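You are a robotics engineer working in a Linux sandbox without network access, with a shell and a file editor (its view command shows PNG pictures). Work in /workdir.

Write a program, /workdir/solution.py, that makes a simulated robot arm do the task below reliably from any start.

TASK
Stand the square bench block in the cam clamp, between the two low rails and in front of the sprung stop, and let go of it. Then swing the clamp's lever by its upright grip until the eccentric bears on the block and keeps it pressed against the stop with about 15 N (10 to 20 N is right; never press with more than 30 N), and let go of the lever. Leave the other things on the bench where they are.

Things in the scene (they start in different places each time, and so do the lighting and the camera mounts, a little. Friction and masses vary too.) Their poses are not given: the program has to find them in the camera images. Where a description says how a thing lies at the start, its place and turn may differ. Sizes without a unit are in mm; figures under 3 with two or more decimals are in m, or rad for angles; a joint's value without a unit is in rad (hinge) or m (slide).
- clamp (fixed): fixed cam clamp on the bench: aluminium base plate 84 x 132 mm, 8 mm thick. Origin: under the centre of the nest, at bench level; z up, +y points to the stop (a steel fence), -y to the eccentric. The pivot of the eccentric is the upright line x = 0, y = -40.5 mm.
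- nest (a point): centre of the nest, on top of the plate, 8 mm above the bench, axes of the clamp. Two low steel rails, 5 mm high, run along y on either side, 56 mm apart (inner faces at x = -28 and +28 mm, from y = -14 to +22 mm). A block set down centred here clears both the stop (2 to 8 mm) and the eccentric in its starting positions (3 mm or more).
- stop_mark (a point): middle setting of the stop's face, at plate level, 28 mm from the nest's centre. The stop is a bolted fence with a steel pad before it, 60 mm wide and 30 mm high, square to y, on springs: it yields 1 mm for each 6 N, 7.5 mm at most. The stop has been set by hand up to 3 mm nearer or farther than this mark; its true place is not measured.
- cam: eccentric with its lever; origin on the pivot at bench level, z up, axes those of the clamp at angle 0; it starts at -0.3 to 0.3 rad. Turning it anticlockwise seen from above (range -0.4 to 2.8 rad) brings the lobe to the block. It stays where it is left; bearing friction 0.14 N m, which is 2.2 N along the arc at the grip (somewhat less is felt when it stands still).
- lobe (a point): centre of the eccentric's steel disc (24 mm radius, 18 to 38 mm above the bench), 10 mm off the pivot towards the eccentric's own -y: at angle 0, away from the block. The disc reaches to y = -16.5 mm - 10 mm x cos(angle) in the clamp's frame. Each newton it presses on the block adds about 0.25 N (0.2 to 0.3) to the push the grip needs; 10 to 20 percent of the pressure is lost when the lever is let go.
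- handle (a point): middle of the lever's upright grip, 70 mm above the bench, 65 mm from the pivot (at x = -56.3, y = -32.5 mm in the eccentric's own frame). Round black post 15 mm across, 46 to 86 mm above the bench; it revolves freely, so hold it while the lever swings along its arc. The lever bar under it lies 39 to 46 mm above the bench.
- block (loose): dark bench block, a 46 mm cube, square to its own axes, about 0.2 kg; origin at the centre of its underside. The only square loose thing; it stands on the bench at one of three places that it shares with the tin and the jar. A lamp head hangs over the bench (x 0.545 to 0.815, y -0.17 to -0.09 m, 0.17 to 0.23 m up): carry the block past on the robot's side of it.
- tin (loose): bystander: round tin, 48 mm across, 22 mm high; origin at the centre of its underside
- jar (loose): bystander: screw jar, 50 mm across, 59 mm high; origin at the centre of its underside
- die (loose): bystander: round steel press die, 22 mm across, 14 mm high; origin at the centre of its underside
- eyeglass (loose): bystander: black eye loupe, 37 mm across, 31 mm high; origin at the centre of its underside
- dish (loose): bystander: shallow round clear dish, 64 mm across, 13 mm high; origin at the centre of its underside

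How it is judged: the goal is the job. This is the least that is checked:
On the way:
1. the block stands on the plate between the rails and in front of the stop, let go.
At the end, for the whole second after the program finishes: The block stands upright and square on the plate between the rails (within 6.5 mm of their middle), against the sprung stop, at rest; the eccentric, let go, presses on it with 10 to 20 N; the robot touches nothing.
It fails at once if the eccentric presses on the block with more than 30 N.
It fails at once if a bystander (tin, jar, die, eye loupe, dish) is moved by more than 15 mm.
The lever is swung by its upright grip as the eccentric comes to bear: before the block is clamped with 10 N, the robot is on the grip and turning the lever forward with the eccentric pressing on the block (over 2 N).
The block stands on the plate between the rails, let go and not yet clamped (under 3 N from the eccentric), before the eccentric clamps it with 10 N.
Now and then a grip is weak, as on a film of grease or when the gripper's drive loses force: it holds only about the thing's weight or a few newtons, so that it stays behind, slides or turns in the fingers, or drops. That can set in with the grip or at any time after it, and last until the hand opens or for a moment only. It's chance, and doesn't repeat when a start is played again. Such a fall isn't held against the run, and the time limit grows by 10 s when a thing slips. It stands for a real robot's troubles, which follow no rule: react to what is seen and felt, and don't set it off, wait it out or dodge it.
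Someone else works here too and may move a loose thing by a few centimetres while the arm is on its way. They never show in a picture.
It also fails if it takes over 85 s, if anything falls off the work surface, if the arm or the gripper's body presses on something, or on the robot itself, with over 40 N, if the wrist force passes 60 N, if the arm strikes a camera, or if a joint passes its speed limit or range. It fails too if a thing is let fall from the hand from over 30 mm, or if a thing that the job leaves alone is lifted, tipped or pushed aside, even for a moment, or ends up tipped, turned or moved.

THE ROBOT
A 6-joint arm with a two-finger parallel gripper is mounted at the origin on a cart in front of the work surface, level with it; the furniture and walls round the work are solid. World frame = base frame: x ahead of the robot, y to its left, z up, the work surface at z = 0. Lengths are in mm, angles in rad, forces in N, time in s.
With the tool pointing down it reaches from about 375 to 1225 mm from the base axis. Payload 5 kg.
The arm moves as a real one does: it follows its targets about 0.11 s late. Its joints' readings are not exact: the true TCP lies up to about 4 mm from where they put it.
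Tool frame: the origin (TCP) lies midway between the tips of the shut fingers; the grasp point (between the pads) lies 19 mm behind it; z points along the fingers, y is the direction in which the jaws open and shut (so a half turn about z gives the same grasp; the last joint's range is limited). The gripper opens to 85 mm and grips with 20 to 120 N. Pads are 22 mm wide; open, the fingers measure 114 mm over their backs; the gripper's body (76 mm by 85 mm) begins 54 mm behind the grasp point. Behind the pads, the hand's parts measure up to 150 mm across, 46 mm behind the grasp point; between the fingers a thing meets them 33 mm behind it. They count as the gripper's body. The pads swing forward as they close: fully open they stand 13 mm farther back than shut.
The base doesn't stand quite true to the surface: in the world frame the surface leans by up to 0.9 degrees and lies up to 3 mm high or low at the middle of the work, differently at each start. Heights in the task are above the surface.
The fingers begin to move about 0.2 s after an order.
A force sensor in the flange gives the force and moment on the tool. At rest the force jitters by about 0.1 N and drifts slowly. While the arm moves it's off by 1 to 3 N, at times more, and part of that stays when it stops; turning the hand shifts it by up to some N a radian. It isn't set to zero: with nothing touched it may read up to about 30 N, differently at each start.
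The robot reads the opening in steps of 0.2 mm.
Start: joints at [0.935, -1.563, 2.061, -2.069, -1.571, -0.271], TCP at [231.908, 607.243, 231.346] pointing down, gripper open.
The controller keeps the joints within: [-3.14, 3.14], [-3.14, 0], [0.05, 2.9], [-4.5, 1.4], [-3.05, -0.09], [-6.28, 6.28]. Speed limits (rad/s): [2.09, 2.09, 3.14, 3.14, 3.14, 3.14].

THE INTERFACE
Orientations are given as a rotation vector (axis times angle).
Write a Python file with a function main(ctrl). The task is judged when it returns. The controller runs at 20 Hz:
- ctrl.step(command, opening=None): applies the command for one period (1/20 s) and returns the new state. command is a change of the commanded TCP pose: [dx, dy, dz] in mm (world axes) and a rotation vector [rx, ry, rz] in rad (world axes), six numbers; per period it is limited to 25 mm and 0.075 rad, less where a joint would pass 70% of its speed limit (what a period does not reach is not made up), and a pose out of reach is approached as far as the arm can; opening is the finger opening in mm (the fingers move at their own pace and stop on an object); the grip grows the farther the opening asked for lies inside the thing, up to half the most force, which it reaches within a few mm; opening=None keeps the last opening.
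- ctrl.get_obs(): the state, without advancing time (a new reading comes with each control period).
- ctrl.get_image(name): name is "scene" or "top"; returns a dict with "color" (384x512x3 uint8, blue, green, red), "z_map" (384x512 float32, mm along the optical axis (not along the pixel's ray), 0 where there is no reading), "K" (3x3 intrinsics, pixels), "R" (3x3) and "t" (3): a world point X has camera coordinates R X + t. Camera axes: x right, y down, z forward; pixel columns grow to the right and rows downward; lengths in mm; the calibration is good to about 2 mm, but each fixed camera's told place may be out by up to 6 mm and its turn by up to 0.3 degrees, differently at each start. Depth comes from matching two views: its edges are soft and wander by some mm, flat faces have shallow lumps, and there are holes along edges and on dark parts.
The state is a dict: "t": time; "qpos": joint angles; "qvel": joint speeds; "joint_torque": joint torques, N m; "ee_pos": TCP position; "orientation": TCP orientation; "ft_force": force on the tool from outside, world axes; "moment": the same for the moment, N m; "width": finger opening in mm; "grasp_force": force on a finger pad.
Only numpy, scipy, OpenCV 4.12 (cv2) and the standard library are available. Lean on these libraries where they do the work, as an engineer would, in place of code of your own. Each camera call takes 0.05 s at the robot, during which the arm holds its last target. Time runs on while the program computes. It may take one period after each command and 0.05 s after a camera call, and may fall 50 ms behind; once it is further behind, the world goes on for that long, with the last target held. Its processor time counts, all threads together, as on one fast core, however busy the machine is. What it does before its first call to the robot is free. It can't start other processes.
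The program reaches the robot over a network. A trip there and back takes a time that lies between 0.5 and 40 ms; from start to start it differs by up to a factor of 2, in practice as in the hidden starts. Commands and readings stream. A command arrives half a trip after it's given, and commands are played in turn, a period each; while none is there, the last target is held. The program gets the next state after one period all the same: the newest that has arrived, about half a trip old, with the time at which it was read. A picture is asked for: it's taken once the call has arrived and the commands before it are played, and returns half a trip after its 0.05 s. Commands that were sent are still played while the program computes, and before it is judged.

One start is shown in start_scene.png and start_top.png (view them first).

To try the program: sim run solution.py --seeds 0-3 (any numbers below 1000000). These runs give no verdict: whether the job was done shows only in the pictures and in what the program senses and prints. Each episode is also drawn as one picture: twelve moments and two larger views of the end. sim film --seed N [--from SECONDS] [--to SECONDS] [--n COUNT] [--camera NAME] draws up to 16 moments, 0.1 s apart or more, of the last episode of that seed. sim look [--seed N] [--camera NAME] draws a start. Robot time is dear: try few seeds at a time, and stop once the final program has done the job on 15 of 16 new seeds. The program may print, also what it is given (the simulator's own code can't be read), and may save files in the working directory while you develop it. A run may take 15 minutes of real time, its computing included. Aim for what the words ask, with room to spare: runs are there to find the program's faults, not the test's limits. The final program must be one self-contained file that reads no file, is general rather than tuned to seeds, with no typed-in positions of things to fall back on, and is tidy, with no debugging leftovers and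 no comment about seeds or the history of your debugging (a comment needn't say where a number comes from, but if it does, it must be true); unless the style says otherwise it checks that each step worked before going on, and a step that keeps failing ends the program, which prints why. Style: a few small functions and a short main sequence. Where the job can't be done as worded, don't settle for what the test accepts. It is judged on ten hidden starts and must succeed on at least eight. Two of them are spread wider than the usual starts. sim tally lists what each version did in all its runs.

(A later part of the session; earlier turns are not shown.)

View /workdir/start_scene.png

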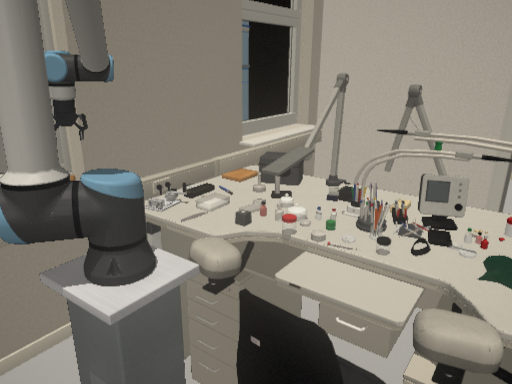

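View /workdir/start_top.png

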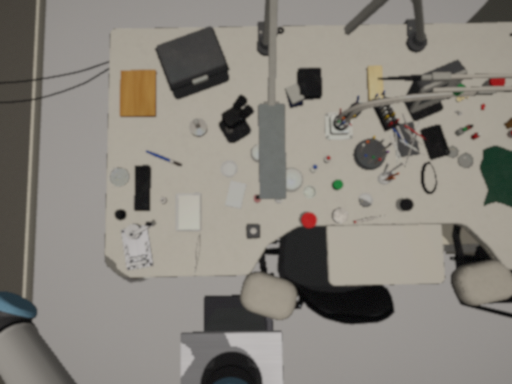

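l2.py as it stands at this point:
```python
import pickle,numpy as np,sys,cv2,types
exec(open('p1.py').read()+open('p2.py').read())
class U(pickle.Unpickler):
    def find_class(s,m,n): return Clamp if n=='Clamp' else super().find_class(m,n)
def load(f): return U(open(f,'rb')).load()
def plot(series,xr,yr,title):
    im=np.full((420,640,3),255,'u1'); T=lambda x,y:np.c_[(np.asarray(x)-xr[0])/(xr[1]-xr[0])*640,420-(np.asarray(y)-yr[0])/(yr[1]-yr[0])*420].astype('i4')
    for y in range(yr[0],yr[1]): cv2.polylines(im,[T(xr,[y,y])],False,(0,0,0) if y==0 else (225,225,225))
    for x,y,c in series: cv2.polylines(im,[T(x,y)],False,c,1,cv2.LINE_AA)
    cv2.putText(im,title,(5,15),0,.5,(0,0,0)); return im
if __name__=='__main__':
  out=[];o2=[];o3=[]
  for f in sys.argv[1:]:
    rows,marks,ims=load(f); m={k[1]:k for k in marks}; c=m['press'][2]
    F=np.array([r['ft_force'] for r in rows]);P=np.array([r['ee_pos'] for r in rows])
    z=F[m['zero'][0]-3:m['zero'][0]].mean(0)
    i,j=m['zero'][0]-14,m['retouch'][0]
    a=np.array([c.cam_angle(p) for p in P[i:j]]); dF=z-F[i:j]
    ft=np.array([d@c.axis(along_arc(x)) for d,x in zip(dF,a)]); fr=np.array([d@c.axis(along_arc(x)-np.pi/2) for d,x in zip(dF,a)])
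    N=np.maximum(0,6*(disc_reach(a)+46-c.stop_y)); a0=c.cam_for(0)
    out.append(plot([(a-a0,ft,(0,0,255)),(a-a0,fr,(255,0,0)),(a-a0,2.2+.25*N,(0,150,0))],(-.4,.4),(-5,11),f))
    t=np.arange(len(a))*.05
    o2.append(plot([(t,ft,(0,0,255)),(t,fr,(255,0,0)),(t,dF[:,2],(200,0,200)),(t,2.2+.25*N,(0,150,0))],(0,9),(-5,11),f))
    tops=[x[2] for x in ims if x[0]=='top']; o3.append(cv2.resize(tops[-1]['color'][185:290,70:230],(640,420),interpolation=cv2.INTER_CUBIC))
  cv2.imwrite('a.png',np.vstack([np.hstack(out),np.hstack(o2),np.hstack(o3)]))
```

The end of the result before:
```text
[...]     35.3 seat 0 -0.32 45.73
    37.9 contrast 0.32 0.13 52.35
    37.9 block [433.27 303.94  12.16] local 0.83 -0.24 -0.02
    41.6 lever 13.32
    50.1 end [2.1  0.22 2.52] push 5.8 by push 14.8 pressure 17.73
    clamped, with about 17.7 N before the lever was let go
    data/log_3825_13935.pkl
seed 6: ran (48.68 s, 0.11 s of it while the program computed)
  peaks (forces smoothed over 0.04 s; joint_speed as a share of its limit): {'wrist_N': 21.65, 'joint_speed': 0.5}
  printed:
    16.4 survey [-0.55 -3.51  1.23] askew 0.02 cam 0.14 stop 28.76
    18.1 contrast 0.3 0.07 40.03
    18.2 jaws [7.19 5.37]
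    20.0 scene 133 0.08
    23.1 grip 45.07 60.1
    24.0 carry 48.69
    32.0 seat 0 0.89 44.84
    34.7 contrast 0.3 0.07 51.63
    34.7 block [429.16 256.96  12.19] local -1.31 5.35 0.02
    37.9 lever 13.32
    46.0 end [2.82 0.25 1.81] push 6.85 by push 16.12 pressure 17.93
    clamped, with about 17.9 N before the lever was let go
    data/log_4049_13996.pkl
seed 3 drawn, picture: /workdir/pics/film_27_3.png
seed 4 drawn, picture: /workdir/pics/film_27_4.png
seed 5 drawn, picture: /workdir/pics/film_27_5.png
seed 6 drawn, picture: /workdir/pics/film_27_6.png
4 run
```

```bash
cd /workdir; sed -i "s/^exec(open('p1.py').read()+open('p2.py').read())/exec(open('src.py').read().replace('def main','def main_'))/" l2.py; cat > l4.py <<'E'
from l2 import *
out=[]
for f in sys.argv[1:]:
    rows,marks,ims=load(f); tops=[x[2] for x in ims if x[0]=='top']
    out.append(np.hstack([cv2.resize(t['color'][170:300,70:400],None,fx=2.8,fy=2.8,interpolation=cv2.INTER_CUBIC) for t in (tops[7],tops[-1])]))
cv2.imwrite('a.png',np.vstack(out))
E
python3 l4.py data/log_3864_13863.pkl data/log_4198_13688.pkl data/log_3825_13935.pkl data/log_4049_13996.pkl
```

View /workdir/a.png

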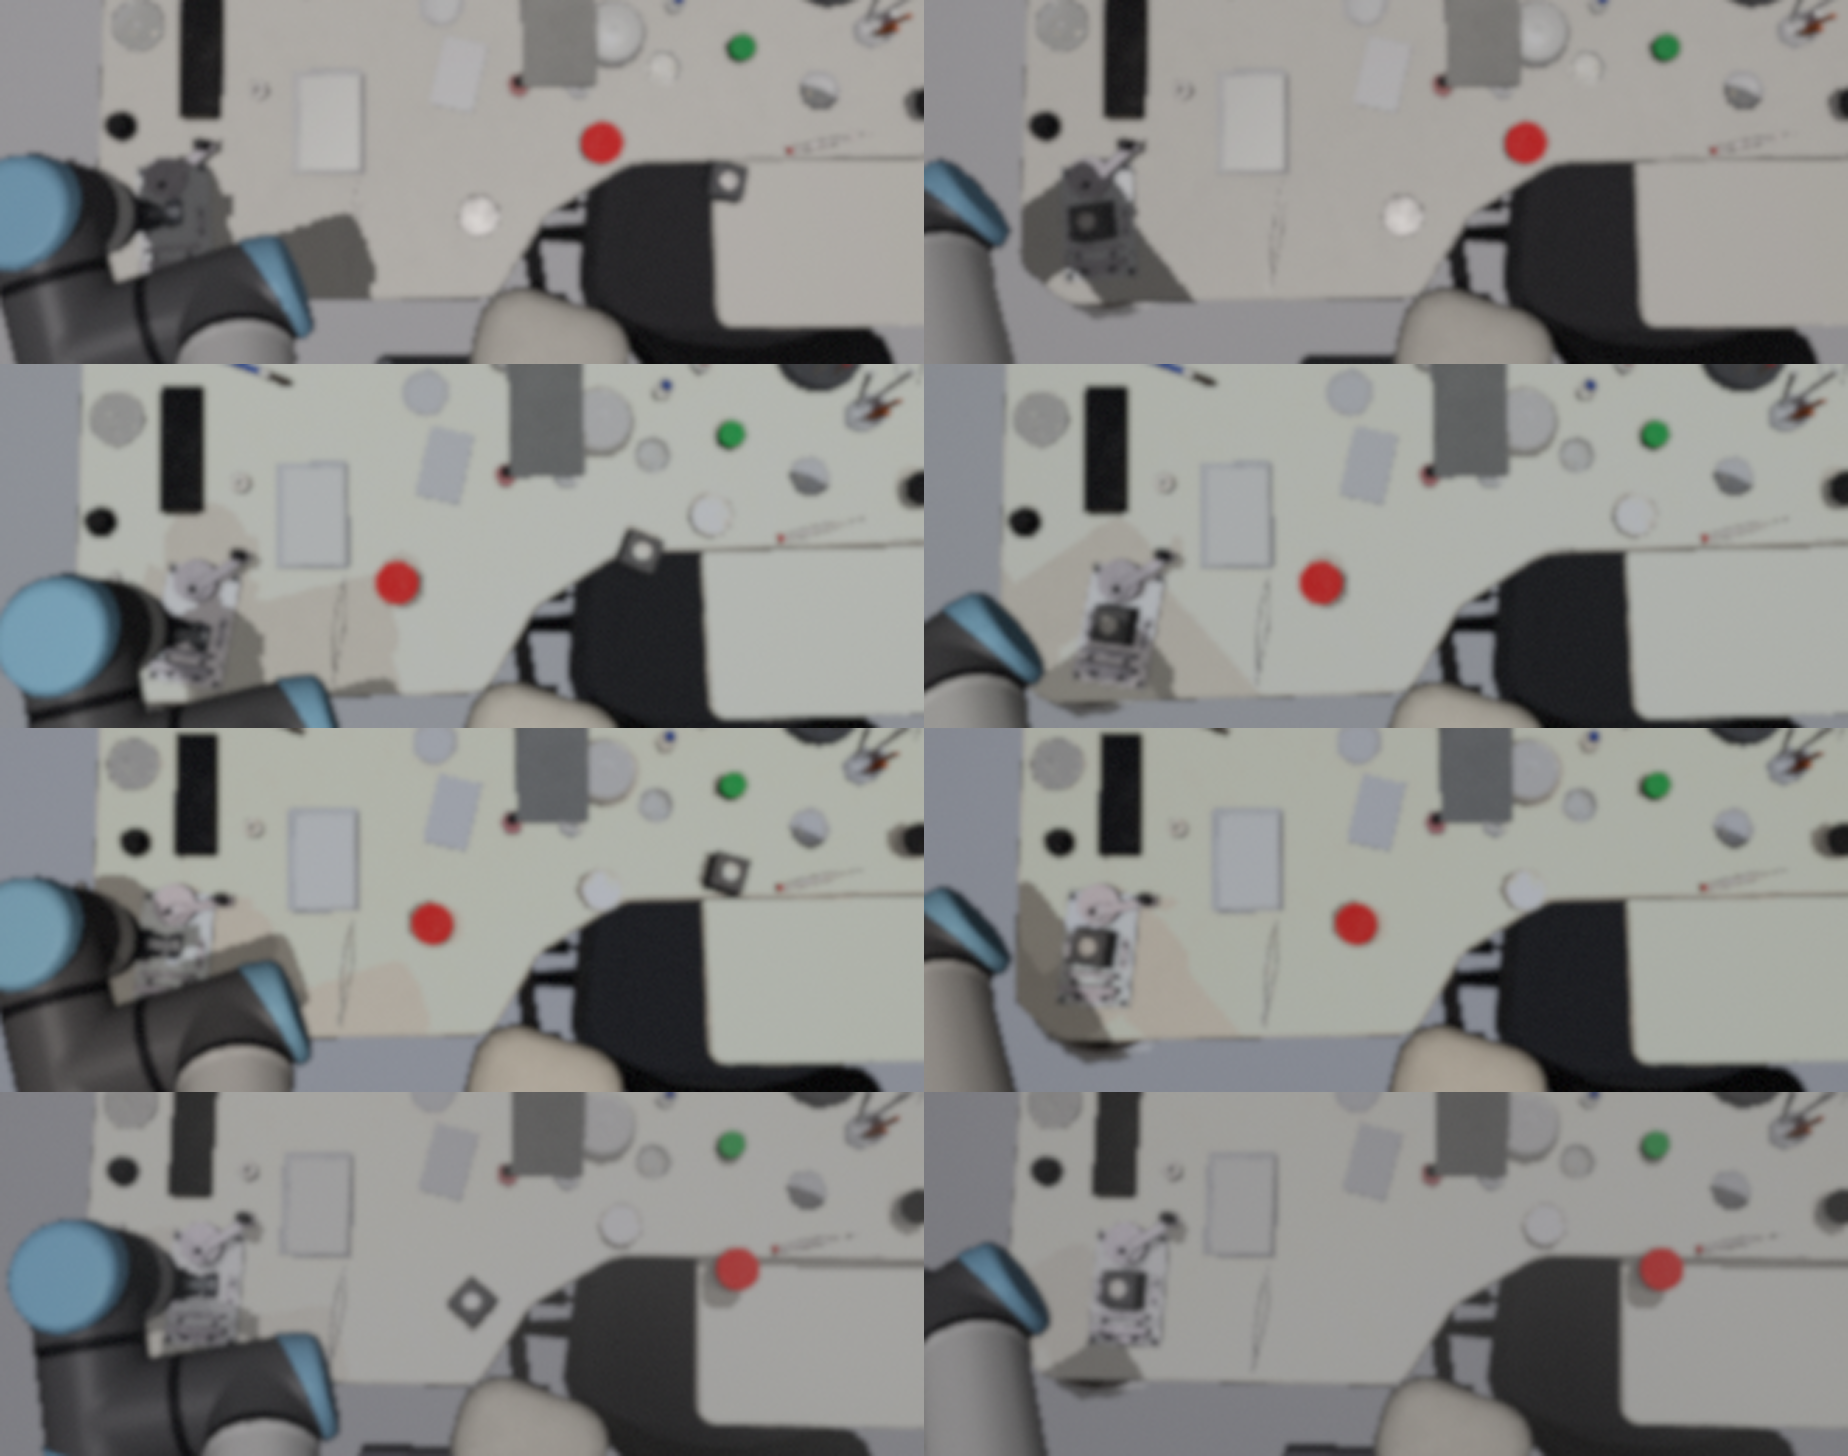

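```bash
cd /workdir; cat > v5.py <<'E'
from l2 import *
import glob
class C:
    def __init__(s,d): s.d=d; s.i=0
    def get_image(s,n): s.i+=1; return s.d[s.i%len(s.d)]
Vs=[View(C(pickle.load(open(f,'rb'))['top']),4) for f in sorted(glob.glob('data/cap_*'))]
for f in glob.glob('data/log_*'):
    ims=[x[2] for x in load(f)[2] if x[0]=='top']
    if ims: Vs.append(View(C(ims[-4:]),4))
bench=bench_grid(2); r=np.linalg.norm(square_grid(18,2),axis=2)
for V in Vs:
    gray=V.sample(V.gray,bench,BLOCK)/V.bench_gray; H=V.sample(V.height,bench,BLOCK); top=cv2.blur(H,(13,13)); gate=abs(top-50)<16
    ring=((r>14.5)&(r<17.5)).astype('f4'); ring/=ring.sum()
    disc=cv2.blur(gray,(7,7)); m=cv2.filter2D(gray,-1,ring); sd=np.sqrt(np.maximum(cv2.filter2D(gray**2,-1,ring)-m*m,0))
    rimtop=cv2.filter2D(H,-1,ring)
    res=[]
    for c in ((disc-m-sd)/(disc+.2)*gate,(disc-m-sd)/(disc+.2)*gate*(m<.65),(disc-m-1.5*sd)/(disc+.1)*gate*(m<.65)*(rimtop>30)):
        _,b,_,(col,row)=cv2.minMaxLoc(c); c=c.copy(); c[max(row-15,0):row+15,max(col-15,0):col+15]=0; _,b2,_,(c2,r2)=cv2.minMaxLoc(c)
        res+=[b,b2]
    print(np.round(res,2),bench[row,col],bench[r2,c2],m[row,col].round(2),rimtop[row,col].round())
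E
python3 v5.py
```

```text
[0.37 0.21 0.37 0.21 0.38 0.2 ] [ 454. -328.] [788. -10.] 0.48 38.0
[0.35 0.23 0.35 0.23 0.36 0.22] [ 490. -258.] [792.  -6.] 0.47 31.0
[0.34 0.18 0.34 0.18 0.35 0.13] [ 490. -174.] [288. 634.] 0.47 38.0
[0.38 0.22 0.38 0.22 0.41 0.21] [422. -22.] [782.   2.] 0.45 37.0
[0.39 0.29 0.39 0.29 0.41 0.29] [ 470. -264.] [786.   2.] 0.46 30.0
[0.38 0.18 0.38 0.18 0.33 0.16] [ 468. -268.] [788.  -2.] 0.49 31.0
[0.33 0.16 0.33 0.16 0.34 0.1 ] [ 468. -142.] [270. 618.] 0.45 39.0
[0.3  0.11 0.3  0.11 0.32 0.08] [476. -68.] [786.  -4.] 0.57 35.0
[0.32 0.17 0.32 0.17 0.31 0.16] [ 504. -336.] [786.  -8.] 0.49 37.0
[0.35 0.17 0.35 0.17 0.36 0.16] [ 476. -214.] [786.  -8.] 0.49 35.0
[0.35 0.19 0.35 0.19 0.36 0.18] [474.  12.] [794.  -4.] 0.47 41.0
[0.39 0.16 0.39 0.16 0.4  0.13] [476. -18.] [790.  -6.] 0.46 39.0
[0.33 0.16 0.33 0.16 0.34 0.09] [422. -54.] [ 998. -274.] 0.53 36.0
[0.31 0.16 0.31 0.16 0.32 0.16] [ 494. -274.] [788.  -4.] 0.54 37.0
[0.33 0.14 0.33 0.14 0.34 0.15] [476.  32.] [792.  -4.] 0.55 42.0
[0.37 0.17 0.37 0.17 0.38 0.15] [ 472. -236.] [780.  -6.] 0.46 31.0
[0.18 0.17 0.18 0.17 0.16 0.16] [782.  -6.] [410. 268.] 0.13 48.0
[0.31 0.16 0.31 0.16 0.34 0.1 ] [432. 288.] [794.  -4.] 0.26 72.0
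[0.41 0.23 0.41 0.23 0.43 0.22] [422. 320.] [792.  -6.] 0.43 52.0
[0.28 0.2  0.28 0.2  0.31 0.2 ] [416. 306.] [788. -10.] 0.23 48.0
[0.35 0.16 0.35 0.16 0.37 0.15] [432. 306.] [786.  -8.] 0.45 48.0
[0.34 0.21 0.34 0.21 0.36 0.2 ] [410. 256.] [782.   0.] 0.46 49.0
[0.34 0.17 0.34 0.17 0.36 0.09] [430. 260.] [ 704. -440.] 0.5 48.0
```

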